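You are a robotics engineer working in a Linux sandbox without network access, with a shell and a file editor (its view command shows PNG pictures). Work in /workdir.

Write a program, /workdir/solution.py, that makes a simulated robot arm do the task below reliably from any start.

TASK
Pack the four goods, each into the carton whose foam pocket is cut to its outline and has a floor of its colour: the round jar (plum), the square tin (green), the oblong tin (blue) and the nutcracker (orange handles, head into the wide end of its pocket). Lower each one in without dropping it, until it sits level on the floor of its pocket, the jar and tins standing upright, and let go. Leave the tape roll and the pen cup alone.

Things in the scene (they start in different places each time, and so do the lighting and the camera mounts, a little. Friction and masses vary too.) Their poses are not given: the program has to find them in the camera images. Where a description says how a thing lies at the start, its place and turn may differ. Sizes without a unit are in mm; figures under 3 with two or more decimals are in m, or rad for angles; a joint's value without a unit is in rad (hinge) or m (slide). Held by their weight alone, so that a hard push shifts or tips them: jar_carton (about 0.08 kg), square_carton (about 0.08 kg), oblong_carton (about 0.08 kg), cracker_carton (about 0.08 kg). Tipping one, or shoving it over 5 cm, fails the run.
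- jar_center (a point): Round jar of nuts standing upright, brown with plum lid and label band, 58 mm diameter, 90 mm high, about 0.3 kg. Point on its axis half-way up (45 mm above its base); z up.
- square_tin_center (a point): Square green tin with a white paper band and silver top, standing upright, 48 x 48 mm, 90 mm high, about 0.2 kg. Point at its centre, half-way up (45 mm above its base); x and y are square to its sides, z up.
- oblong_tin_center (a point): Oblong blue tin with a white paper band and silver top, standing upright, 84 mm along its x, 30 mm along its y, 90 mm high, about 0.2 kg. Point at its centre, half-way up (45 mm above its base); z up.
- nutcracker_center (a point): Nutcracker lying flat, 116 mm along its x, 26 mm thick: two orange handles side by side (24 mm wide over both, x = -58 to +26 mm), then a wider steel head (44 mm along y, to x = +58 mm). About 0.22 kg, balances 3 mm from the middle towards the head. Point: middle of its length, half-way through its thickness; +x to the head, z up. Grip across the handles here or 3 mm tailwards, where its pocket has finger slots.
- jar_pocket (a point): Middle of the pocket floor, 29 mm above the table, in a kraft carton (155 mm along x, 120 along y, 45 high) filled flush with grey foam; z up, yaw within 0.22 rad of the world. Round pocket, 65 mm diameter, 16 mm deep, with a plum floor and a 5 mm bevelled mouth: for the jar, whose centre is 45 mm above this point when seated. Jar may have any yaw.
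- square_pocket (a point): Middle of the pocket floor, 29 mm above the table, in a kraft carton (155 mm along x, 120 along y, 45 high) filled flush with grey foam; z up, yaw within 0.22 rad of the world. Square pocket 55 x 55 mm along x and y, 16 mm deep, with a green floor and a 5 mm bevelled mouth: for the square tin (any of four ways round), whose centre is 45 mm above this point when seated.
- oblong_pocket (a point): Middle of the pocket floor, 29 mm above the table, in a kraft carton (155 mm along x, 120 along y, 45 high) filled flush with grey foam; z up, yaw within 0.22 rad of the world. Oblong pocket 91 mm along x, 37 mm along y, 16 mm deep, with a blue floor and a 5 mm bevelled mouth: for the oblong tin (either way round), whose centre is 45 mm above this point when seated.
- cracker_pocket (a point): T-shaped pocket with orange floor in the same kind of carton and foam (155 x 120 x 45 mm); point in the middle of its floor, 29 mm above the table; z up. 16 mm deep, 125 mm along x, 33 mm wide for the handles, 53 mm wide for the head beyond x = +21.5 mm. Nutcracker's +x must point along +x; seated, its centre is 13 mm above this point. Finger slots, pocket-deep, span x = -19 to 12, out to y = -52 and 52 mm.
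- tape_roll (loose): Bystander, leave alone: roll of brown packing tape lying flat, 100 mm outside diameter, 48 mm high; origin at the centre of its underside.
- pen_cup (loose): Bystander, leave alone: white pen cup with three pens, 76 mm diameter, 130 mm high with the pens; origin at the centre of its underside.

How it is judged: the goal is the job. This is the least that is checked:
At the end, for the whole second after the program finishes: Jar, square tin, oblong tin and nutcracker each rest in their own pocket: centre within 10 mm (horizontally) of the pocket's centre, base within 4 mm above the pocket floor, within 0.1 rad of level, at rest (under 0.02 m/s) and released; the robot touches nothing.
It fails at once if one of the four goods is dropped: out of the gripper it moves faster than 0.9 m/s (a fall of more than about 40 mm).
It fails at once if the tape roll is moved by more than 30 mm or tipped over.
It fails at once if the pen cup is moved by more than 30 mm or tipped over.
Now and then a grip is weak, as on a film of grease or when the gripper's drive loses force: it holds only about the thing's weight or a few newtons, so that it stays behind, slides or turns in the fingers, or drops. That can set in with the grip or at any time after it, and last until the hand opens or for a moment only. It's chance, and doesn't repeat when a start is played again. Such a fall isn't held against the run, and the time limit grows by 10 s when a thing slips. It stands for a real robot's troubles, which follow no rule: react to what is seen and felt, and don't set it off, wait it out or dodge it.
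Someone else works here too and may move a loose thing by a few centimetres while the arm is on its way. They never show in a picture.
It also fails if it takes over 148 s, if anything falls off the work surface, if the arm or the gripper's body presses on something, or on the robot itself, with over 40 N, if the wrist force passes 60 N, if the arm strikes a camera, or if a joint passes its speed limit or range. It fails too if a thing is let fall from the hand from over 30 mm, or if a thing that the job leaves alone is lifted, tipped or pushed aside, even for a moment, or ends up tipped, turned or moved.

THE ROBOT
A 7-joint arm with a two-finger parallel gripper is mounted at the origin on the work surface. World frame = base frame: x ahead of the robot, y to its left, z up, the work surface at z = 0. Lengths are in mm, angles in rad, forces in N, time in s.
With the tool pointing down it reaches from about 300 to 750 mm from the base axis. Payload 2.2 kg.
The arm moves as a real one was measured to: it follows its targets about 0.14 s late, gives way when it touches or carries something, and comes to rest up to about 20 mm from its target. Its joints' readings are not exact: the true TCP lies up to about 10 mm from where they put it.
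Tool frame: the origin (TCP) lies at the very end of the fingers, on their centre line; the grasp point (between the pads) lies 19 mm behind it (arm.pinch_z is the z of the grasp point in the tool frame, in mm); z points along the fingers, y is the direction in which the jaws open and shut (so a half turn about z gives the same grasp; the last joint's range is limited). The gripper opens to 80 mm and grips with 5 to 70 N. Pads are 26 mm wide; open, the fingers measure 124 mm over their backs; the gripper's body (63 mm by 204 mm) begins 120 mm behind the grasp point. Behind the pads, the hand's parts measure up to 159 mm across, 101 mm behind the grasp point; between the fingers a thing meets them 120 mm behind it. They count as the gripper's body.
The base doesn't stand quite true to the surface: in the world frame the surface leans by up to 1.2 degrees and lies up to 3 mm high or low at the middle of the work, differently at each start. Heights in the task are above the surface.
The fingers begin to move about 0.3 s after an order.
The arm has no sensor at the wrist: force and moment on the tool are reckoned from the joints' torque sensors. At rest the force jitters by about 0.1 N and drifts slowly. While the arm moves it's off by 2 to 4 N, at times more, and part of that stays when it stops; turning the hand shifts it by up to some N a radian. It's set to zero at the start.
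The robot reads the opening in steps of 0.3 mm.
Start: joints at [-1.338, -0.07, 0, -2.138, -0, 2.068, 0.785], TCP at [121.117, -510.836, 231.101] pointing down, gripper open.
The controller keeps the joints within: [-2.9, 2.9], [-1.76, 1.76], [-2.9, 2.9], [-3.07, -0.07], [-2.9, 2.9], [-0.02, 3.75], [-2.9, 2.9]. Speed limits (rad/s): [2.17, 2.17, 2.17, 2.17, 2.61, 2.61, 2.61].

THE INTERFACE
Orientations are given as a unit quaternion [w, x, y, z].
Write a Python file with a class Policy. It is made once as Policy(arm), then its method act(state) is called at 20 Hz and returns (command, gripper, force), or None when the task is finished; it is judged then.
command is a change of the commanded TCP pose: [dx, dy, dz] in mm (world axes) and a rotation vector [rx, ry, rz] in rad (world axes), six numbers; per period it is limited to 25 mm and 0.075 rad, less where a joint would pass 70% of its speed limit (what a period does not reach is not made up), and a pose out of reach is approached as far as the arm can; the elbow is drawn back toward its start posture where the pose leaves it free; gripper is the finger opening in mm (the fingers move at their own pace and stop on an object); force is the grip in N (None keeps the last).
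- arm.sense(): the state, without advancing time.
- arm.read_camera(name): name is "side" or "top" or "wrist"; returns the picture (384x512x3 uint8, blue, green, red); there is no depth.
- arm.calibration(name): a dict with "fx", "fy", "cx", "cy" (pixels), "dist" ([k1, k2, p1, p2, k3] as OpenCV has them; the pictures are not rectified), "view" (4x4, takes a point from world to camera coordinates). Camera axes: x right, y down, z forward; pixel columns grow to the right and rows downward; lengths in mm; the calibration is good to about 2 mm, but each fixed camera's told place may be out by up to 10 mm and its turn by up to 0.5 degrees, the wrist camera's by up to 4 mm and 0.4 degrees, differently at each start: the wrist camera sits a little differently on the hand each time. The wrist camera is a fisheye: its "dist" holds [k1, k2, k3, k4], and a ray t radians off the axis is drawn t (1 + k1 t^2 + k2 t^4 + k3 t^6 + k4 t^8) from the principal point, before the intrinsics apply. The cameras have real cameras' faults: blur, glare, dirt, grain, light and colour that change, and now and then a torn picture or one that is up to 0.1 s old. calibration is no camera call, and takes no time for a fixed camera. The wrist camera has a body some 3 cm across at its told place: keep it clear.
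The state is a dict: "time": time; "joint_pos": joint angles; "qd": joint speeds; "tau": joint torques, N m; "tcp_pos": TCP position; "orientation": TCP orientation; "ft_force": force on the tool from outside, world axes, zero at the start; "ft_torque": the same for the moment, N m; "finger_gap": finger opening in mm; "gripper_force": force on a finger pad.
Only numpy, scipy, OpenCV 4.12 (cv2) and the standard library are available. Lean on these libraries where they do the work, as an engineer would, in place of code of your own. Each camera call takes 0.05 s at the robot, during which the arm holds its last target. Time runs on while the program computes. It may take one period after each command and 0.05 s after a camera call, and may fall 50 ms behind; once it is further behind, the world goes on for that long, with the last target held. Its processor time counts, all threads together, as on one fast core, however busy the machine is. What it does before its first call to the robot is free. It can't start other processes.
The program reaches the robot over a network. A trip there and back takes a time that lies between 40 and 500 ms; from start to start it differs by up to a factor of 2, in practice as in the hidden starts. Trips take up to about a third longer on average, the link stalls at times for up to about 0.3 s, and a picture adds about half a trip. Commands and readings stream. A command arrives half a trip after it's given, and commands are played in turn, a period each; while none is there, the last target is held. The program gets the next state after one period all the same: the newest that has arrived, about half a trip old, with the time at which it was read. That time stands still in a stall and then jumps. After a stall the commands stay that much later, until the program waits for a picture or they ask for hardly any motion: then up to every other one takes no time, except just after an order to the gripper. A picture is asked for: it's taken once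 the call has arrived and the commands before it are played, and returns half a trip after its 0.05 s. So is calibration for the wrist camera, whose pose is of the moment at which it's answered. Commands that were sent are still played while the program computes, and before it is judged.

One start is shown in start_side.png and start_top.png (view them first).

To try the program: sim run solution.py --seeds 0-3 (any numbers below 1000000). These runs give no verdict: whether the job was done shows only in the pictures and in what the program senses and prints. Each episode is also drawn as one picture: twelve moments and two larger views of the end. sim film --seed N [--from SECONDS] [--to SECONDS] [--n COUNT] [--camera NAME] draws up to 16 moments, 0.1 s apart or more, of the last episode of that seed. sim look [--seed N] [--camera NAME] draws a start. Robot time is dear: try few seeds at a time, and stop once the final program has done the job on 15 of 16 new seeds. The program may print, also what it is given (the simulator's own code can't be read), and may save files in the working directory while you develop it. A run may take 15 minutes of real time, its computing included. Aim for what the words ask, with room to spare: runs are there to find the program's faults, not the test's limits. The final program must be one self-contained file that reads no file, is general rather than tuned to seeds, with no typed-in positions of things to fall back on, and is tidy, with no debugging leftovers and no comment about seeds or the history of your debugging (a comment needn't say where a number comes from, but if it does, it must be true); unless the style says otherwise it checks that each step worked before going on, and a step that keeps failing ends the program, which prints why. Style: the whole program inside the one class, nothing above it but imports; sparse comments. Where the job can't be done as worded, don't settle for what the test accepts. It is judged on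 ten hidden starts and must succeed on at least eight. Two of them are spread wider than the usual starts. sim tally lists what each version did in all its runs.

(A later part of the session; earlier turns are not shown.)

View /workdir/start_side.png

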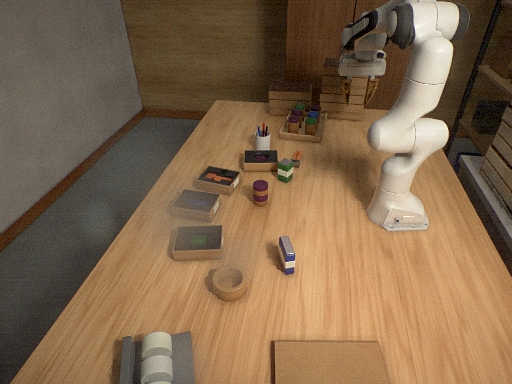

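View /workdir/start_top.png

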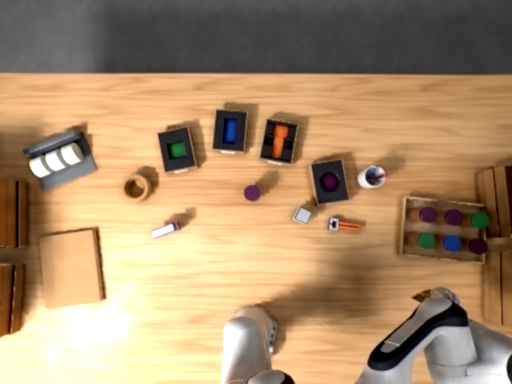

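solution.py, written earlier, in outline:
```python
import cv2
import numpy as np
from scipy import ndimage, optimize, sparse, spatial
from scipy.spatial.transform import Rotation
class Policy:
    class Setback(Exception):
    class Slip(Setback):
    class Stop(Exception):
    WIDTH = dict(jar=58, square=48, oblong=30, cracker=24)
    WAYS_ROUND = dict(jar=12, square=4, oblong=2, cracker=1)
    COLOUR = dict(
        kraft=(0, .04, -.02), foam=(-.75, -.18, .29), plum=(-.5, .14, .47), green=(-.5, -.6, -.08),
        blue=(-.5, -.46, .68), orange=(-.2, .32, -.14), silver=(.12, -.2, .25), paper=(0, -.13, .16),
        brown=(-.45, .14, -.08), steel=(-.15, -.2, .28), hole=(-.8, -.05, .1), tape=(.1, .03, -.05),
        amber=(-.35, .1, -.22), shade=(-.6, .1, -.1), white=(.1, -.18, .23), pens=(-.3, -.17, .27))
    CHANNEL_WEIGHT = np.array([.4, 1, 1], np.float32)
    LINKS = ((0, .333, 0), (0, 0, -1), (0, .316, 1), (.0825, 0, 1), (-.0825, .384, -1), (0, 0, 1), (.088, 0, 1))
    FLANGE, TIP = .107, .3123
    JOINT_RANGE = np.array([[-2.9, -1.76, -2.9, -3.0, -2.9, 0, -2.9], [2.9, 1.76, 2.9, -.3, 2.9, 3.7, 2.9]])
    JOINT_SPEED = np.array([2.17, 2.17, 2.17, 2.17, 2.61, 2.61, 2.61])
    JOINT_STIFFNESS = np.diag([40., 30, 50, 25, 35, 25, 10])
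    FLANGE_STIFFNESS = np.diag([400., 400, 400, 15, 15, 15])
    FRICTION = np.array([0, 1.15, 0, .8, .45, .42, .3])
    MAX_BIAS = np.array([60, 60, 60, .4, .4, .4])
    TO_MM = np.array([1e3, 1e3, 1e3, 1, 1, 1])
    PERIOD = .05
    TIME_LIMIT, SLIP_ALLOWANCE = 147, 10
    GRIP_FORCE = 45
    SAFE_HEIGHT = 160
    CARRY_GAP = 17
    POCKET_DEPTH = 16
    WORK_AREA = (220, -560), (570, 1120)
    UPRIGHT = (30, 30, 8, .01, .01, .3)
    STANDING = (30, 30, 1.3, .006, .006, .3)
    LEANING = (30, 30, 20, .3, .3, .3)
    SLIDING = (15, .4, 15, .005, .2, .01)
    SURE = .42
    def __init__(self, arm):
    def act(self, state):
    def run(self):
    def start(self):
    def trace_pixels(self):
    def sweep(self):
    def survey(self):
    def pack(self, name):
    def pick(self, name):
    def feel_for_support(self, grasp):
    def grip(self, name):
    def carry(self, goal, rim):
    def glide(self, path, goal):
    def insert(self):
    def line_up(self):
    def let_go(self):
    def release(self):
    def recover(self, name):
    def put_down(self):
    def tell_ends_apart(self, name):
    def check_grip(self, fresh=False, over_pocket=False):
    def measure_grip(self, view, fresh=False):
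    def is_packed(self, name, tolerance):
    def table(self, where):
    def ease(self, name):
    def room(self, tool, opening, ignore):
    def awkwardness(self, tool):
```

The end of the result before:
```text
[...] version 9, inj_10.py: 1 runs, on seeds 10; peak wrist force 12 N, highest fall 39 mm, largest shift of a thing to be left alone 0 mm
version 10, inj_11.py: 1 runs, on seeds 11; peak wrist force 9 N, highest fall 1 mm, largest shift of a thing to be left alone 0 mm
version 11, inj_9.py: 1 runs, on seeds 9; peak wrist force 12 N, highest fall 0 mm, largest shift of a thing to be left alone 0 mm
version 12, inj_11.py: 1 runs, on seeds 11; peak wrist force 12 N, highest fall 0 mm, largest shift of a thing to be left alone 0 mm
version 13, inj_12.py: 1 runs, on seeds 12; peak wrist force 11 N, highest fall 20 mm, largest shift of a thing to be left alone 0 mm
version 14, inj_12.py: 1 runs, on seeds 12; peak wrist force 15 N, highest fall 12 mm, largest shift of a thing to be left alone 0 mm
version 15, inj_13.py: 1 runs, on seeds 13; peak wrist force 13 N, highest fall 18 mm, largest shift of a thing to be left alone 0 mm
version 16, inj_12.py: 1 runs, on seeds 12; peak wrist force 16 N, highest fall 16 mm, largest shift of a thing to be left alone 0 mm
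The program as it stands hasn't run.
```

```bash
cd /workdir && sed -n 313,600p solution.py
```

```bash
cd /workdir && sed -n 600,875p solution.py
```

```text
        yield from self.release()

    def tell_ends_apart(self, name):
        """Look at both ends of a fallen tin to learn which is its top."""
        pose, views = self.scene[name], []
        for side in (-1, 1):
            eye = pose[:2, 3] + 150 * side * pose[:2, 2]
            bearing = np.arctan2(eye[1], eye[0])
            radius = np.clip(np.hypot(*eye) - 70, 300, 640)
            yield from self.travel(self.pointing_down((radius * np.cos(bearing), radius * np.sin(bearing), 190), bearing))
            views.append((yield from self.look()))
        ways = [pose, pose @ self.frame(pitch=np.pi)]
        self.scene[name] = max(ways, key=lambda way: sum(
            self.evidence(name, self.fit(name, way, [view], self.STANDING)[0], [view]) for view in views))

    def check_grip(self, fresh=False, over_pocket=False):
        """Measure how the thing sits in the hand, and give up the grip if it is sliding."""
        before = self.held
        view = yield from self.look(still=not fresh)
        if not self.measure_grip(view, fresh):
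            view = yield from self.look()
            if not self.measure_grip(view, fresh):
                raise self.Slip("not seen in the hand")
        change = self.difference(self.held, before)
        slipped = np.linalg.norm(change[:3]) > 8 or np.linalg.norm(change[3:]) > .12
        if slipped and not (over_pocket and self.fit_to_pack()):
            raise self.Slip("slides in the fingers")
        return view

    def measure_grip(self, view, fresh=False):
        name, tool = self.holding, view["tool"]
        slack = (3, 2, 2.5, .005, .005, .03) if fresh else (.15, .15, .15, .002, .002, .003)
        kept = self.fit(name, tool @ self.held, [view], slack, tool)
        slips = [(0, 0)]
        if kept[1] < (.4 if fresh else .72 * self.grip_quality):
            slips = [(slide, turn) for slide in (0, 14, 28) for turn in (-.9, -.5, -.2, 0, .2, .5, .9)]
        starts = [tool @ self.frame((0, 0, slide - 15), pitch=turn) @ self.frame((0, 0, 15)) @ self.held
                  for slide, turn in slips]
        pose, quality = self.prefer(name, kept, [self.fit(name, start, [view], self.SLIDING, tool) for start in starts], [view])
        if fresh:
            self.grip_quality = quality
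        if quality > .28:
            self.held = np.linalg.inv(tool) @ pose
        return quality > .28

    def is_packed(self, name, tolerance):
        """A level good that is this near its pocket's middle can only be resting on the floor."""
        distance, turn = self.pocket_offset(name, self.scene[name])
        return distance < tolerance and turn < .15 and self.scene[name][2, 2] > np.cos(.1)

    # Planning

    def table(self, where):
        """Height of the work surface under a pose or under points."""
        xy = where[:2, 3] if where.shape == (4, 4) else where[..., :2]
        return self.surface[0] + xy @ self.surface[1:]

    def ease(self, name):
        """Which good to take next. The oblong tin topples most easily, so it waits for a clear table."""
        grasp, _, room = self.plan_grasp(name)
        return min(room, 14) - 3 * (name == "oblong") - np.linalg.norm(grasp[:2, 3] - self.target[:2, 3]) / 150

    def room(self, tool, opening, ignore):
        """Least distance from the gripper to anything but the ignored things."""
        points = np.vstack([self.apply(pose, self.hull[name]) for name, pose in self.scene.items() if name not in ignore])
        local = self.apply(np.linalg.inv(tool), points)
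        x, y, up = np.abs(local[:, 0]), np.abs(local[:, 1]), -local[:, 2]
        least = np.linalg.norm(local - np.linalg.inv(self.mount)[:3, 3], axis=1).min() - 28
        for half_x, half_y, begins in ((13, opening / 2 + np.clip(2 + .45 * up, 2, 22), 0), (32, 80, 120), (32, 102, 139)):
            beyond = np.array([x - half_x, y - half_y, begins - up])
            least = min(least, (np.linalg.norm(np.maximum(beyond, 0), axis=0) + np.minimum(beyond.max(0), 0)).min())
        return least

    def awkwardness(self, tool):
        """Cost of a tool pose: the turn needed to get there, and joints near their limits."""
        bearing = np.arctan2(tool[1, 3], tool[0, 3])
        joints = np.array([bearing, .2, 0, -2.2, 0, 2.4, np.pi / 4 + bearing - self.yaw(tool)])
        for _ in range(7):
            reached, jacobian, _ = self.kinematics(joints)
            error = self.difference(tool, reached) / self.TO_MM
            jacobian[:, 2] = 0
            joints += np.clip(np.linalg.pinv(jacobian) @ error, -.5, .5)
        margin = np.min([joints - self.JOINT_RANGE[0], self.JOINT_RANGE[1] - joints])
        unreachable = margin < .1 or np.linalg.norm(error) > .02
        turn = abs(self.yaw(tool) - self.yaw(self.target)) + 2 * np.linalg.norm(tool[:3, 2] - self.target[:3, 2])
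        return 100 * unreachable + 15 * max(0, .4 - margin) + 1.5 * turn

    def plan_grasp(self, name):
        """The best tool pose to grip a thing from, with the opening to use and the room left."""
        pose = self.scene[name]
        centre, (along, across, up) = pose[:3, 3], pose[:3, :3].T
        lying = up[2] < .75
        if name != "jar":
            axes = [across, along] if name == "square" else [across]
        elif lying:
            axes = [np.cross(up, (0, 0, 1))]
        else:
            turns = self.yaw(self.target) + np.arange(8) * np.pi / 8
            axes = [np.cross(up, (np.cos(a), np.sin(a), 0)) for a in turns]
        options = []
        for axis in axes + [-axis for axis in axes]:
            axis = axis / np.linalg.norm(axis)
            if abs(axis[2]) > .6:
                continue
            if lying:
                down = axis * axis[2] - (0, 0, 1)
                blends = [down * (1 - share) - up * share for share in (.35, .5)]
                holds = [(z / np.linalg.norm(z), centre + 8 * up + (0, 0, 7), 19, 0) for z in blends]
            elif name == "cracker":
                holds = [(-up, centre - 3 * along, 9, 0)]
            else:
                holds = [(-up, centre, 10, 0), (-up, centre, -10, 3)]
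            for z, pinch, depth, cost in holds:
                tool = np.eye(4)
                tool[:3] = np.c_[np.cross(axis, z), axis, z, pinch + depth * z]
                cost += self.awkwardness(tool)
                if name == "cracker":
                    cost += 20 * (self.seat_options(name, np.linalg.inv(tool) @ pose)[0][0] > 100)
                for spare, tightness in ((24, 0), (15, 4)):
                    opening = min(80, self.WIDTH[name] + spare)
                    room = self.room(tool, opening, [name])
                    options.append((cost + tightness + 2 * max(0, 15 - room), tool, opening, room))
        if not options:
            raise self.Stop(f"the {name} lies so that the fingers cannot span it")
        return min(options, key=lambda option: option[0])[1:]

    def seat_options(self, name, held):
        """Tool poses that seat a thing so held in its pocket, cheapest first."""
        carton = self.scene[name + " carton"]
        ways = self.WAYS_ROUND[name]
        heading = np.arctan2(carton[1, 0], carton[0, 0])
        if name == "jar":
            heading = self.heading(self.target @ held)
        options = []
        for way in range(ways):
            pose = self.frame(carton[:3, 3] - (0, 0, self.outline[name][:, 2].min()), heading + way * 2 * np.pi / ways)
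            if name == "cracker":
                # Share any offset of the grip between the pocket's play and the finger slots'.
                pose = pose @ self.frame((-.6 * (np.linalg.inv(held)[0, 3] + 3.5), 0, 0))
            tool = pose @ np.linalg.inv(held)
            room = self.room(tool, self.WIDTH[name] + 22, [name, name + " carton"])
            options.append((self.awkwardness(tool) + 2 * max(0, 20 - room), tool))
        return sorted(options, key=lambda option: option[0])

    def seat(self):
        return self.seat_options(self.holding, self.held)[0][1]

    def fit_to_pack(self):
        """Whether the present grip lets the thing go into its pocket."""
        tool = np.linalg.inv(self.held)
        if self.holding == "cracker":
            fits = -tool[2, 2] > np.cos(.15) and abs(tool[0, 3] + 3.5) < 6
        else:
            fits = -tool[2, 2] > np.cos(.45) and tool[2, 3] > -22
        return fits and self.seat_options(self.holding, self.held)[0][0] < 100

    def free_spot(self):
        """Tool pose that stands the held thing on the nearest clear piece of table."""
        name, here = self.holding, self.target[:2, 3]
        radius, bearing = np.mgrid[380:561:20, -.8:.81:.05].reshape(2, -1)
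        spots = np.c_[radius * np.cos(bearing), radius * np.sin(bearing)]
        taken = np.vstack([self.apply(pose, self.hull[other])[:, :2] for other, pose in self.scene.items()])
        crowding = np.maximum(0, 105 - spatial.cKDTree(taken).query(spots)[0])
        spot = spots[np.argmin(np.linalg.norm(spots - here, axis=1) + 10 * crowding)]
        centre = np.r_[spot, self.table(spot) - self.outline[name][:, 2].min()]
        turns = np.linspace(-1.4, 1.4, 5) if name == "cracker" else np.arange(12) * np.pi / 6
        tools = [self.frame(centre, turn) @ np.linalg.inv(self.held) for turn in turns]
        return min(tools, key=lambda tool: self.awkwardness(tool) + 2 * max(0, 25 - self.room(tool, 80, [])))

    def carried_shapes(self, goal):
        return [self.apply(tool @ self.held, self.outline[self.holding]) - tool[:3, 3] for tool in (self.target, goal)]

    def height_map(self, goal):
        """A function that tells how high the held thing must be carried at given places, whatever its turn."""
        radius = max(np.hypot(*shape[:, :2].T).max() for shape in self.carried_shapes(goal))
        leaning = 60 * any(-tool[2, 2] < np.cos(.45) for tool in (self.target, goal))
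        obstacles = []
        for other, pose in self.scene.items():
            points = self.apply(pose, self.hull[other])
            tree, height = spatial.cKDTree(points[:, :2]), points[:, 2].max() - self.table(pose)
            reach = max(radius, 50 + leaning if height > 55 else 35)
            margin = 28 if other in ("cup", "tape") else 14
            obstacles.append((tree, reach + np.clip(tree.query(goal[:2, 3])[0] - reach - 14, 8, margin), height))
        return lambda xy, spare: np.max([height * (tree.query(xy, distance_upper_bound=170)[0] < keep_off + spare)
                                         for tree, keep_off, height in obstacles], axis=0)

    def way_out(self, goal, level):
        """Where to slide the held thing, unturned, to get clear of close neighbours without climbing over them."""
        fingers = [(x, side * (self.WIDTH[self.holding] / 2 + min(22, 2 + .45 * up)), -up)
                   for x in (-13, 0, 13) for side in (-1, 1) for up in range(0, 100, 15)]
        body = self.apply(self.target, np.vstack([self.apply(self.held, self.outline[self.holding][::2]), fingers]))
        turns, lengths = np.arange(16) * np.pi / 8, np.arange(0, 97, 8)
        shifts = np.c_[np.cos(turns), np.sin(turns)][:, None] * lengths[:, None]
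        safe = np.ones(shifts.shape[:2], bool)
        for other, pose in self.scene.items():
            points = self.apply(pose, self.hull[other])
            near = body[body[:, 2] < points[:, 2].max() + 12, :2]
            if len(near) and np.linalg.norm(pose[:2, 3] - self.target[:2, 3]) < 280:
                gaps = spatial.cKDTree(points[:, :2]).query(shifts[:, :, None] + near, distance_upper_bound=30)[0].min(2)
                safe &= gaps >= np.clip(gaps[:, :1] - 1, 6, 26 if other in ("cup", "tape") else 14)
        places = self.target[:2, 3] + shifts
        good = np.logical_and.accumulate(safe, axis=1) & (self.height_map(goal)(places, 12) <= level + 5)
        if not good.any():
            return self.target
        cost = 2 * lengths + np.linalg.norm(places - goal[:2, 3], axis=2)
        return self.frame(np.r_[shifts[good][cost[good].argmin()], 0]) @ self.target

    def plan_carry(self, goal):
        """TCP path to `goal` that avoids climbing where it can, and the climb at each of its points."""
        needed = self.height_map(goal)
        grid = np.mgrid[160:800:12, -640:640:12].transpose(1, 2, 0)
        cells = grid.reshape(-1, 2)
        toll = 1 + needed(cells, 12) / 9 + np.maximum(0, 320 - np.hypot(*cells.T)) / 5
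        cell_tree = spatial.cKDTree(cells)
        a, b = cell_tree.query_pairs(28, output_type="ndarray").T
        graph = sparse.csr_matrix((np.hypot(*(cells[a] - cells[b]).T) * (toll[a] + toll[b]), (a, b)), (len(cells),) * 2)
        first, last = cell_tree.query([tool[:2, 3] for tool in (self.target, goal)])[1]
        towards = sparse.csgraph.dijkstra(graph, directed=False, indices=last, return_predecessors=True)[1]
        route = [first]
        while route[-1] != last:
            route.append(towards[route[-1]])
        xy = self.resample(np.vstack([self.target[:2, 3], cells[route[1:-1]], goal[:2, 3]]), 6)
        straight = np.linspace(xy[0], xy[-1], len(xy))
        xy = straight + ndimage.gaussian_filter1d(xy - straight, 3, axis=0, mode="constant") * np.minimum(
            1, np.minimum(np.arange(len(xy)), np.arange(len(xy))[::-1]) / 3)[:, None]
        height = needed(xy, 4)
        steps = np.abs(np.subtract.outer(*[np.arange(len(xy))] * 2))
        ramped = (height - 8 * np.maximum(steps - 1, 0)).max(1)
        hang = max(-shape[:, 2].min() for shape in self.carried_shapes(goal))
        return np.c_[xy, self.table(xy) + ramped + self.CARRY_GAP + hang], ramped

    # Motion

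    def tool(self):
        pose = self.frame(self.state["tcp_pos"])
        pose[:3, :3] = Rotation.from_quat(np.roll(self.state["orientation"], -1)).as_matrix()
        return pose

    def kinematics(self, joints):
        """TCP pose, and the Jacobians (in m) of the TCP and of the flange."""
        turn, at, axes, origins = np.eye(3), np.zeros(3), [], []
        for (a, d, twist), angle in zip(self.LINKS, joints):
            c, s, flat = np.cos(angle), np.sin(angle), 1 - abs(twist)
            at = at + a * turn[:, 0]
            turn = turn @ [[c, -s, 0], [s * flat, c * flat, -twist], [s * twist, c * twist, flat]]
            at = at + d * turn[:, 2]
            axes.append(turn[:, 2])
            origins.append(at)
        pose = np.eye(4)
        pose[:3] = np.c_[turn @ np.array([[1, 1, 0], [-1, 1, 0], [0, 0, 2 ** .5]]) / 2 ** .5, 1e3 * (at + self.TIP * axes[-1])]
        return pose, *(np.c_[np.cross(axes, at + reach * axes[-1] - origins), axes].T for reach in (self.TIP, self.FLANGE))

    def tick(self, target, correct=True):
        """One period's command: the target, plus integral action and an offset against joint friction."""
        if self.state["time"] > self.deadline and not self.holding:
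            raise self.Stop("out of time")
        step = self.difference(target, self.target)
        self.target = target
        self.lag = .74 * (self.lag + self.in_flight[0])
        self.in_flight = self.in_flight[1:] + [step]
        owed = self.lag + sum(self.in_flight)
        error = self.difference(target, self.tool()) - owed
        behind = np.linalg.norm(owed[:3])
        if behind > 1.5:
            error[:3] -= owed[:3] * (error[:3] @ owed[:3]) / behind ** 2
        trim = correct * 2 * self.PERIOD * error / (1 + (behind / 20) ** 2 + (np.linalg.norm(owed[3:]) / .03) ** 2)
        self.bias = np.clip(self.bias + trim, -self.MAX_BIAS, self.MAX_BIAS)
        _, jacobian, flange = self.kinematics(self.state["joint_pos"])
        to_joints = np.linalg.pinv(jacobian) / self.TO_MM
        self.backlash = np.clip(self.backlash + to_joints @ (step + trim) / .002, -1, 1)
        stiffness = self.JOINT_STIFFNESS + flange.T @ self.FLANGE_STIFFNESS @ flange
        offset = self.TO_MM * (jacobian @ np.linalg.solve(stiffness, self.FRICTION * self.backlash))
        command = self.difference(self.shifted(target, self.bias + offset), self.commanded)
        excess = max(1, np.linalg.norm(command[:3]) / 24, np.linalg.norm(command[3:]) / .07,
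                     np.abs(to_joints @ command / self.JOINT_SPEED).max() / (.6 * self.PERIOD))
        command /= excess
        self.commanded = self.shifted(self.commanded, command)
        yield command, self.opening, self.GRIP_FORCE
        if self.watch_grip:
            if self.state["finger_gap"] < self.WIDTH[self.holding] - 7:
                raise self.Slip("slipped out of the fingers")
            if self.state["gripper_force"] < self.GRIP_FORCE / 2:
                raise self.Slip("the grip has gone weak")
        if excess > 1.7:
            yield from self.tick(target, correct=False)

    def follow(self, points, goal, speed, correct=True):
        """Run along the points while turning to the goal's orientation, the way the last joint allows."""
```

```text
        """Run along the points while turning to the goal's orientation, the way the last joint allows."""
        points = np.vstack([self.target[:3, 3], points])
        along = np.r_[0, np.cumsum(np.linalg.norm(np.diff(points, axis=0), axis=1))]
        yaws = self.yaw(self.target), self.yaw(goal)
        start, end = (self.frame(yaw=-yaw) @ pose for yaw, pose in zip(yaws, (self.target, goal)))
        lean = np.r_[0, 0, 0, self.difference(end, start)[3:]]
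        turn = np.hypot(yaws[1] - yaws[0], np.linalg.norm(lean))
        seconds = max(along[-1] / speed, turn / 1.15) + min(.5, .15 + along[-1] / 150 + turn)
        ticks = int(seconds / self.PERIOD) + 1
        ramp = np.minimum(np.arange(1, ticks + 1), np.arange(ticks, 0, -1)).clip(max=10)
        for share in np.cumsum(ramp) / ramp.sum():
            pose = self.frame(yaw=np.interp(share, (0, 1), yaws)) @ self.shifted(start, share * lean)
            pose[:3, 3] = [np.interp(share * along[-1], along, column) for column in points.T]
            yield from self.tick(pose, correct)

    def move(self, goal, speed=170, correct=True):
        if np.linalg.norm(self.difference(goal, self.target) * (1, 1, 1, 200, 200, 200)) > .3:
            yield from self.follow(goal[:3, 3], goal, speed, correct)

    def rise(self):
        climb = self.table(self.target) + self.SAFE_HEIGHT - self.target[2, 3]
        if climb > 5:
            yield from self.move(self.raised(self.target, climb), speed=200)

    def travel(self, goal, direct=False):
        """Move the empty hand in an arc about the base."""
        if not direct:
            yield from self.rise()
        ends = [(np.hypot(*pose[:2, 3]), np.arctan2(pose[1, 3], pose[0, 3]), pose[2, 3]) for pose in (self.target, goal)]
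        radius, bearing, height = np.linspace(*ends, 25).T
        yield from self.follow(np.c_[radius * np.cos(bearing), radius * np.sin(bearing), height], goal, speed=380)

    def lower(self, goal, speed, limit, to_contact=False):
        """Go straight down to the goal; stop and return True if something pushes back with `limit` newtons."""
        start = self.target
        way = self.difference(goal, start)
        ticks = int(np.linalg.norm(way[:3]) / speed / self.PERIOD) + 5
        ramp = np.minimum(np.arange(1, ticks + 1), np.arange(ticks, 0, -1)).clip(max=5)
        forces, touched = [self.state["ft_force"][2]], False
        for share in np.cumsum(ramp) / ramp.sum():
            yield from self.tick(self.shifted(start, share * way))
            forces.append(self.state["ft_force"][2])
            if len(forces) > 6 and np.mean(forces[-2:]) - np.median(forces[:max(6, len(forces) - 14)]) > limit:
                touched = True
            if touched or (self.holding and self.state["finger_gap"] < 4):
                break
        if to_contact:
            yield from self.settle(tolerance=np.inf, correct=False)
        return touched

    def settle(self, tolerance=1.5, timeout=1.1, correct=True):
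        """Hold the target until the arm is still and on it."""
        recent = []
        for _ in range(int(timeout / self.PERIOD)):
            yield from self.tick(self.target, correct)
            error = self.difference(self.target, self.tool())
            recent = recent[-2:] + [(self.state["time"], error * (1, 1, 1, 200, 200, 200))]
            elapsed = recent[-1][0] - recent[0][0]
            still = elapsed > .06 and np.linalg.norm(recent[-1][1] - recent[0][1]) < 9 * elapsed
            if still and np.linalg.norm(self.lag[:3]) < 1.5 and np.linalg.norm(error[:3] * (1, 1, .4)) < tolerance:
                return

    def jaws(self, opening):
        self.opening = opening
        first = gap = self.state["finger_gap"]
        since = self.state["time"]
        for _ in range(50):
            yield from self.tick(self.target, correct=False)
            if abs(self.state["finger_gap"] - gap) > .4:
                gap, since = self.state["finger_gap"], self.state["time"]
            closed = gap < first - 2 and self.state["time"] - since > .14 and self.state["gripper_force"] > 1
            if gap > opening - 4 if opening else closed or gap < 2:
                return

    # Vision

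    def shoot(self):
        picture = self.arm.read_camera("wrist")
        self.state = self.arm.sense()
        return picture, self.tool(), self.state["finger_gap"]

    def look(self, still=True):
        if still:
            yield from self.settle(tolerance=np.inf)
        else:
            for _ in range(4):
                yield from self.tick(self.target)
        return self.make_view(*self.shoot())

    def calibrate_on_fingers(self, shots):
        """Correct the camera's place on the hand by the fingers' outline in the pictures."""
        log = np.log(np.mean([shot[0] for shot in shots], axis=0, dtype=np.float32) + 10)
        image = cv2.GaussianBlur(log.mean(2) + 1.5 * (log[..., 0] - log[..., 2]), (0, 0), .8)
        inner = shots[-1][2] / 2 + .3
        rim = []
        for side in (-1, 1):
            for up in np.arange(3, 46, 2.):
                rim += [(13, side * (inner + .6 + .46 * up), -up, side), (-13, side * inner, -up, -.7 * side)]
            rim += [(x, side * inner, 0, -.7 * side) for x in np.arange(-11, 12, 1.5)]
        rim = np.array(rim) + (.6, 1.2, -3, 0)  # where the outline shows, on average, against the nominal pads
        pairs = rim[:, :3] + np.multiply.outer((1, -1), np.outer(rim[:, 3], (0, 1, 0)))

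        def cost(shifts):
            shifts = np.reshape(shifts, (-1, 3))
            pixels = self.project(self.apply(self.mount, pairs + shifts[:, None, None]))
            outside, inside = ndimage.map_coordinates(image, [pixels[..., 1], pixels[..., 0]], order=1).swapaxes(0, 1)
            return .001 * (shifts ** 2).sum(1) - np.tanh((outside - inside) / .3).mean(1)

        grid = np.mgrid[-6:7:1.5, -6:7:1.5, -6:7:2].reshape(3, -1).T
        start = grid[cost(grid).argmin()]
        best = optimize.minimize(lambda shift: cost(shift)[0], start, method="Nelder-Mead", options=dict(
            initial_simplex=start + np.eye(4, 3), xatol=.1, fatol=1e-3))
        if best.fun < -.4:
            self.mount = self.mount @ self.frame(best.x)

    def rest_poses(self, name, centre):
        """The thing level at a place, turned every way that makes a difference."""
        steps = dict(square=6, oblong=12, cracker=24).get(name, 1)
        turns = np.linspace(-.3, .3, 4) if "carton" in name else np.arange(steps) * np.pi / 12
        return [self.frame(centre, turn) for turn in turns]

    def find_all(self, views):
        """Fill in the scene and the table's plane; return what could not be found."""
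        self.scene, missing = {}, []
        cartons = [name + " carton" for name in self.WIDTH]
        for name in cartons[::-1] + ["jar", "cracker", "oblong", "square", "tape", "cup"]:
            poses = self.rest_poses(name, (0, 0, -self.outline[name][:, 2].min()))
            best = None, 0
            for start in self.search(name, poses, views, *self.WORK_AREA, count=12, cell=4, apart=True):
                best = max(best, self.fit(name, start, views, self.UPRIGHT), key=lambda found: found[1])
                if best[1] > .5:
                    break
            if best[1] > .3:
                self.scene[name] = best[0]
            else:
                missing.append(name)
        if not missing:
            feet = np.array([self.scene[name][:3, 3] + (0, 0, self.outline[name][:, 2].min())
                             for name in cartons + list(self.WIDTH)])
            rows = np.vstack([np.c_[np.ones(len(feet)), feet[:, :2]], [(0, 150, 0), (0, 0, 150)]])
            self.surface = np.linalg.lstsq(rows, np.r_[feet[:, 2], 0, 0], rcond=None)[0]
        return missing

    def pocket_offset(self, name, pose):
        """How far a good is from its pocket's middle, and how far turned from a way it fits in."""
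        local = np.linalg.inv(self.scene[name + " carton"]) @ pose
        period = 2 * np.pi / self.WAYS_ROUND[name]
        return np.hypot(*local[:2, 3]), abs((self.heading(local) + period / 2) % period - period / 2) * (name != "jar")

    def support(self, name, pose):
        """Height of what a level good stands on there: the table, the foam or its pocket's floor."""
        distance, turn = self.pocket_offset(name, pose)
        if distance < 16 and turn < .2:
            return self.scene[name + " carton"][2, 3]
        for carton in (self.scene[good + " carton"] for good in self.WIDTH):
            if (np.abs(self.apply(np.linalg.inv(carton), pose[:3, 3])[:2]) < (80, 62)).all():
                return carton[2, 3] + self.POCKET_DEPTH
        return self.table(pose)

    def prefer(self, name, plain, others, views):
        """The plain fit, unless another is clearly better both on its edges and on its colours."""
        others = [found for found in others if found[1] > max(plain[1] + .03, .3)]
        if others:
            gains = [self.evidence(name, found[0], views) for found in others]
            if max(gains) > 1.06 * self.evidence(name, plain[0], views) + 4:
                return others[np.argmax(gains)]
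        return plain

    def or_leaning(self, name, flat, starts, views):
        """A fit at rest on a face, unless the thing is clearly seen to lean."""
        fits = [self.fit(name, start, views, self.LEANING, spans=(9, 7, 4, 3, 2, 2)) for start in starts]
        return self.prefer(name, flat, [f for f in fits if np.hypot(*self.difference(f[0], flat[0])[3:5]) > .12], views)

    def locate(self, name, view, thorough=True):
        """Update a thing's pose from a close view, also if it has been moved a little. Returns the quality, or 0."""
        start = last = self.scene[name]
        if last[2, 2] > np.cos(.3):
            start = self.frame(last[:3, 3], self.heading(last))
            if name in self.WIDTH:
                start[2, 3] += self.support(name, last) - self.bottom(name, start)
        slack = self.UPRIGHT if thorough and "carton" in name else self.STANDING
        best = self.fit(name, start, [view], slack)
        if best[1] < (.72 if thorough else .5):
            poses = [self.shifted(start, np.r_[0, 0, 0, 0, 0, turn]) for turn in (0, -.25, .25)]
            for other in self.search(name, poses, [view], last[:2, 3] - 66, (132, 132), count=2):
                if np.linalg.norm(other[:2, 3] - best[0][:2, 3]) > 4:
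                    found = self.fit(name, other, [view], slack)
                    best = found if found[1] > best[1] + .02 else best
        if thorough and name in self.handled:
            best = self.or_leaning(name, best, (best[0], last), [view])
        if best[1] < self.SURE:
            return 0
        self.scene[name] = best[0]
        return best[1]

    def refresh(self, view, but=None):
        """Update the things that are near and in plain view."""
        for name, pose in list(self.scene.items()):
            column, row = self.project(self.apply(view["camera"], pose[:3, 3]))
            if name != but and 80 < column < 430 and 30 < row < 330 and view["colour"][int(row), int(column), 3]:
                self.locate(name, view, thorough=False)

    def find_fallen(self, name, views, corner, size):
        """Look for a good standing, leaning or lying, on the table or on a carton."""
        centre = np.add(corner, np.divide(size, 2))
        ways = [self.rest_poses(name, (0, 0, 0))]
        turns = np.arange(18) * np.pi / 9
        if name != "cracker":
            ways.append([self.frame(yaw=turn, pitch=np.pi / 2) for turn in turns])
        if name == "oblong":
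            ways.append([self.frame(yaw=turn, roll=np.pi / 2) for turn in turns])
        finds = []
        for poses in ways:
            for support in (0, 38):
                lift = self.table(centre) + support - self.bottom(name, poses[0])
                placed = [self.frame(np.r_[centre, lift]) @ pose for pose in poses]
                for start in self.search(name, placed, views, corner, size, count=3, cell=4):
                    above = self.support(name, start) - self.table(start)
                    if abs(above - support) < 20:
                        flat = self.fit(name, self.raised(start, self.support(name, start) - self.bottom(name, start)),
                                        views, self.STANDING)
                        finds.append(self.or_leaning(name, flat, [flat[0]], views))
        finds = [(self.evidence(name, pose, views) * quality, pose) for pose, quality in finds if quality > self.SURE]
        score, pose = max(finds, key=lambda find: find[0], default=(0, None))
        if score > 3:
            self.scene[name] = pose
        return score > 3

    def build_models(self):
        """Each thing as boxes and discs: (is round, centre, half size, colour)."""
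        def box(colour, x, y, z0, z1, at=(0, 0), curved=False):
            return (curved, np.array([*at, (z0 + z1) / 2]), np.array([x, y, z1 - z0]) / 2,
                    self.CHANNEL_WEIGHT * self.COLOUR[colour])

        def disc(colour, diameter, z0, z1):
            return box(colour, diameter, diameter, z0, z1, curved=True)

        def tin(colour, x, y):
            return [box(colour, x - 1.8, y - 1.8, -45, 41.8), box("paper", x + 1.6, y + 1.6, -19, 19),
                    box("silver", x - 5, y - 5, 41.8, 45)]

        def carton(*floor):
            return [box("kraft", 155, 120, -29, 15.9), box("foam", 148.6, 113.6, 15.8, 16), *floor]

        return {
            "jar": [disc("brown", 57.5, -45, 44), disc("plum", 58, 33, 45), disc("plum", 58, -25, 6.5)],
            "square": tin("green", 48, 48),
            "oblong": tin("blue", 84, 30),
            "cracker": [*(box("orange", 84.6, 12.6, -12, 11, at=(-16.3, y)) for y in (-5.9, 5.9)),
                        box("steel", 32.3, 45, -13, 12, at=(42, 0)), box("hole", 14, 24, 12, 12.1, at=(41, 0))],
            "jar carton": carton(disc("plum", 64, 0, .1)),
            "square carton": carton(box("green", 54, 54, 0, .1)),
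            "oblong carton": carton(box("blue", 89, 36, 0, .1)),
            "cracker carton": carton(box("orange", 123, 32, 0, .1), box("orange", 40, 52, 0, .1, at=(42, 0))),
            "finger": [box("amber", 26, thick, 60 - 15 * step, 75 - 15 * step, at=(0, thick / 2))
                       for step, thick in enumerate((4, 10, 16, 21, 22, 22, 22, 22), 1)],
            "tape": [disc("shade", 99, 0, 47), disc("tape", 100, 47, 48), disc("shade", 77, 48, 48.1)],
            "cup": [disc("white", 76, 0, 90), disc("pens", 68, 90, 90.1)]}

    def project(self, points):
        flat = points.reshape(-1, 1, 3)
        pixels = cv2.fisheye.distortPoints(flat[..., :2] / np.maximum(flat[..., 2:], 1), self.lens, self.dist)
        return pixels.reshape(*points.shape[:-1], 2).astype(np.float32)

    def blank(self, mask, points):
        """Clear the part of a mask that points in the tool frame cover."""
        pixels = self.project(self.apply(self.mount, points))
        cv2.fillConvexPoly(mask, cv2.convexHull(pixels.round().astype(np.int32)), 0)

    def make_view(self, picture, tool, gap):
        """A picture as colours relative to the wood, with a fourth channel that is 0 on the gripper."""
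        clear = self.above_hand.astype(np.uint8)
        unmasked = clear.astype(np.float32)
        for side in (-1, 1):
            self.blank(clear, np.array([(x, side * (gap / 2 + y), -up) for x in (-14.5, 14.5)
                                        for up in range(-2, 125, 9) for y in (-1, min(5 + .45 * up, 27))]))
```

```bash
cd /workdir && python3 - <<'E'
import ast,re
src=open('solution.py').read(); t=ast.parse(src)
c=[n for n in t.body if isinstance(n,ast.ClassDef)][0]
names=[n.name for n in c.body if isinstance(n,(ast.FunctionDef,ast.ClassDef))]
for n in c.body:
    if isinstance(n,ast.Assign):
        names+=[x.id for x in ast.walk(n.targets[0]) if isinstance(x,ast.Name)]
print('unused',[n for n in names if not re.search(r'self\.'+n+r'\b',src)])
for f in ast.walk(c):
    if isinstance(f,ast.FunctionDef):
        st={x.id for x in ast.walk(f) if isinstance(x,ast.Name) and isinstance(x.ctx,ast.Store)}|{a.arg for a in f.args.args}
        ld={x.id for x in ast.walk(f) if isinstance(x,ast.Name) and isinstance(x.ctx,ast.Load)}
        if st-ld-{'_'}: print(f.name,st-ld)
for i,l in enumerate(src.split('\n'),1):
    if len(l)>120: print(i,len(l),l.strip())
E
grep -n '#' solution.py; grep -n 'SLIDING\|LEANING\|raise self.Stop' solution.py
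```

```text
unused ['__init__', 'act']
322 122 yield from self.travel(self.pointing_down((radius * np.cos(bearing), radius * np.sin(bearing), 190), bearing))
351 128 pose, quality = self.prefer(name, kept, [self.fit(name, start, [view], self.SLIDING, tool) for start in starts], [view])
377 122 points = np.vstack([self.apply(pose, self.hull[name]) for name, pose in self.scene.items() if name not in ignore])
381 123 for half_x, half_y, begins in ((13, opening / 2 + np.clip(2 + .45 * up, 2, 22), 0), (32, 80, 120), (32, 102, 139)):
511 121 gaps = spatial.cKDTree(points[:, :2]).query(shifts[:, :, None] + near, distance_upper_bound=30)[0].min(2)
562 127 pose[:3] = np.c_[turn @ np.array([[1, 1, 0], [-1, 1, 0], [0, 0, 2 ** .5]]) / 2 ** .5, 1e3 * (at + self.TIP * axes[-1])]
563 123 return pose, *(np.c_[np.cross(axes, at + reach * axes[-1] - origins), axes].T for reach in (self.TIP, self.FLANGE))
628 121 ends = [(np.hypot(*pose[:2, 3]), np.arctan2(pose[1, 3], pose[0, 3]), pose[2, 3]) for pose in (self.target, goal)]
1019 122 (left, top), (right, bottom) = np.clip([pixels.min(0), pixels.max(0) + 2], 0, (511, 383)).astype(int) // 2 * 2
24:    # Brightness, red/green and blue/green as log ratios to the table's wood.
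31:    # Modified DH table (m, m, quarter turns), and a model of the arm's give and joint friction.
49:    # How far a fit may stray from its start: mm along and rad about three axes.
75:    # The job
363:    # Planning
450:                # Share any offset of the grip between the pocket's play and the finger slots'.
544:    # Motion
674:    # Vision
699:        rim = np.array(rim) + (.6, 1.2, -3, 0)  # where the outline shows, on average, against the nominal pads
913:                    enter -= self.POCKET_DEPTH / np.abs(d[2])  # a pocket's floor shows through the foam
1076:    # Geometry
52:    LEANING = (30, 30, 20, .3, .3, .3)
53:    SLIDING = (15, .4, 15, .005, .2, .01)
87:                    raise self.Stop(f"the {name} keeps failing")
136:        raise self.Stop("cannot find the " + ", ".join(missing))
281:                raise self.Stop(f"the {name} is lost")
351:        pose, quality = self.prefer(name, kept, [self.fit(name, start, [view], self.SLIDING, tool) for start in starts], [view])
436:            raise self.Stop(f"the {name} lies so that the fingers cannot span it")
568:            raise self.Stop("out of time")
770:        fits = [self.fit(name, start, views, self.LEANING, spans=(9, 7, 4, 3, 2, 2)) for start in starts]
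```

```bash
cd /workdir && cp solution.py before_tidy.py && python3 - <<'E'
s=open('solution.py').read()
def r(a,b):
    global s
    assert s.count(a)==1,a
    s=s.replace(a,b)
r("""            yield from self.travel(self.pointing_down((radius * np.cos(bearing), radius * np.sin(bearing), 190), bearing))
""","""            place = radius * np.cos(bearing), radius * np.sin(bearing), 190
            yield from self.travel(self.pointing_down(place, bearing))
""")
r("""        pose, quality = self.prefer(name, kept, [self.fit(name, start, [view], self.SLIDING, tool) for start in starts], [view])
""","""        slid = [self.fit(name, start, [view], self.SLIDING, tool) for start in starts]
        pose, quality = self.prefer(name, kept, slid, [view])
""")
r("""        points = np.vstack([self.apply(pose, self.hull[name]) for name, pose in self.scene.items() if name not in ignore])
        local = self.apply(np.linalg.inv(tool), points)
""","""        points = [self.apply(pose, self.hull[name]) for name, pose in self.scene.items() if name not in ignore]
        local = self.apply(np.linalg.inv(tool), np.vstack(points))
""")
r("""        for half_x, half_y, begins in ((13, opening / 2 + np.clip(2 + .45 * up, 2, 22), 0), (32, 80, 120), (32, 102, 139)):
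""","""        finger_backs = opening / 2 + np.clip(2 + .45 * up, 2, 22)
        for half_x, half_y, begins in ((13, finger_backs, 0), (32, 80, 120), (32, 102, 139)):
""")
r("""                gaps = spatial.cKDTree(points[:, :2]).query(shifts[:, :, None] + near, distance_upper_bound=30)[0].min(2)
""","""                tree = spatial.cKDTree(points[:, :2])
                gaps = tree.query(shifts[:, :, None] + near, distance_upper_bound=30)[0].min(2)
""")
r("""        pose[:3] = np.c_[turn @ np.array([[1, 1, 0], [-1, 1, 0], [0, 0, 2 ** .5]]) / 2 ** .5, 1e3 * (at + self.TIP * axes[-1])]
        return pose, *(np.c_[np.cross(axes, at + reach * axes[-1] - origins), axes].T for reach in (self.TIP, self.FLANGE))
""","""        tip, flange = at + self.TIP * axes[-1], at + self.FLANGE * axes[-1]
        pose[:3] = np.c_[turn @ np.array([[1, 1, 0], [-1, 1, 0], [0, 0, 2 ** .5]]) / 2 ** .5, 1e3 * tip]
        return pose, *(np.c_[np.cross(axes, point - origins), axes].T for point in (tip, flange))
""")
r("""        ends = [(np.hypot(*pose[:2, 3]), np.arctan2(pose[1, 3], pose[0, 3]), pose[2, 3]) for pose in (self.target, goal)]
""","""        ends = [(np.hypot(x, y), np.arctan2(y, x), z) for x, y, z in (self.target[:3, 3], goal[:3, 3])]
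""")
r("""            (left, top), (right, bottom) = np.clip([pixels.min(0), pixels.max(0) + 2], 0, (511, 383)).astype(int) // 2 * 2
""","""            corners = np.clip([pixels.min(0), pixels.max(0) + 2], 0, (511, 383))
            (left, top), (right, bottom) = corners.astype(int) // 2 * 2
""")
r("""        heading = np.arctan2(carton[1, 0], carton[0, 0])
        if name == "jar":
            heading = self.heading(self.target @ held)
""","""        heading = self.heading(self.target @ held if name == "jar" else carton)
""")
open('solution.py','w').write(s)
E
python3 - <<'E'
import sys; sys.path.insert(0,'/workdir')
import solution as a, before_tidy as b, numpy as np
q=np.random.rand(7)
print([np.abs(x-y).max() for x,y in zip(a.Policy(None).kinematics(q),b.Policy(None).kinematics(q))])
E
sim run solution.py --seeds 100-103
```

```text
[np.float64(0.0), np.float64(0.0), np.float64(0.0)]
seed 100: ran (90.51 s, 3.5 s of it while the program computed)
  peaks (forces smoothed over 0.04 s; joint_speed as a share of its limit): {'wrist_N': 12.26, 'joint_speed': 0.49}
  printed:
    All four goods are packed.
seed 101: ran (82.81 s, 3.69 s of it while the program computed)
  peaks (forces smoothed over 0.04 s; joint_speed as a share of its limit): {'wrist_N': 15.62, 'joint_speed': 0.45}
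  printed:
    All four goods are packed.
seed 102: ran (89.63 s, 4.12 s of it while the program computed)
  peaks (forces smoothed over 0.04 s; joint_speed as a share of its limit): {'wrist_N': 10.32, 'joint_speed': 0.47}; upsets: ['jar was moved 26 mm at 19.5 s']
  printed:
    82.5 s, oblong: the grip has gone weak
    All four goods are packed.
seed 103: ran (87.92 s, 3.58 s of it while the program computed)
  peaks (forces smoothed over 0.04 s; joint_speed as a share of its limit): {'wrist_N': 10.92, 'joint_speed': 0.51}; upsets: ['jar was moved 18 mm at 22.4 s']
  printed:
    All four goods are packed.
seed 100 drawn, picture: /workdir/pics/film_31_100.png
seed 101 drawn, picture: /workdir/pics/film_31_101.png
seed 102 drawn, picture: /workdir/pics/film_31_102.png
seed 103 drawn, picture: /workdir/pics/film_31_103.png
4 run
```

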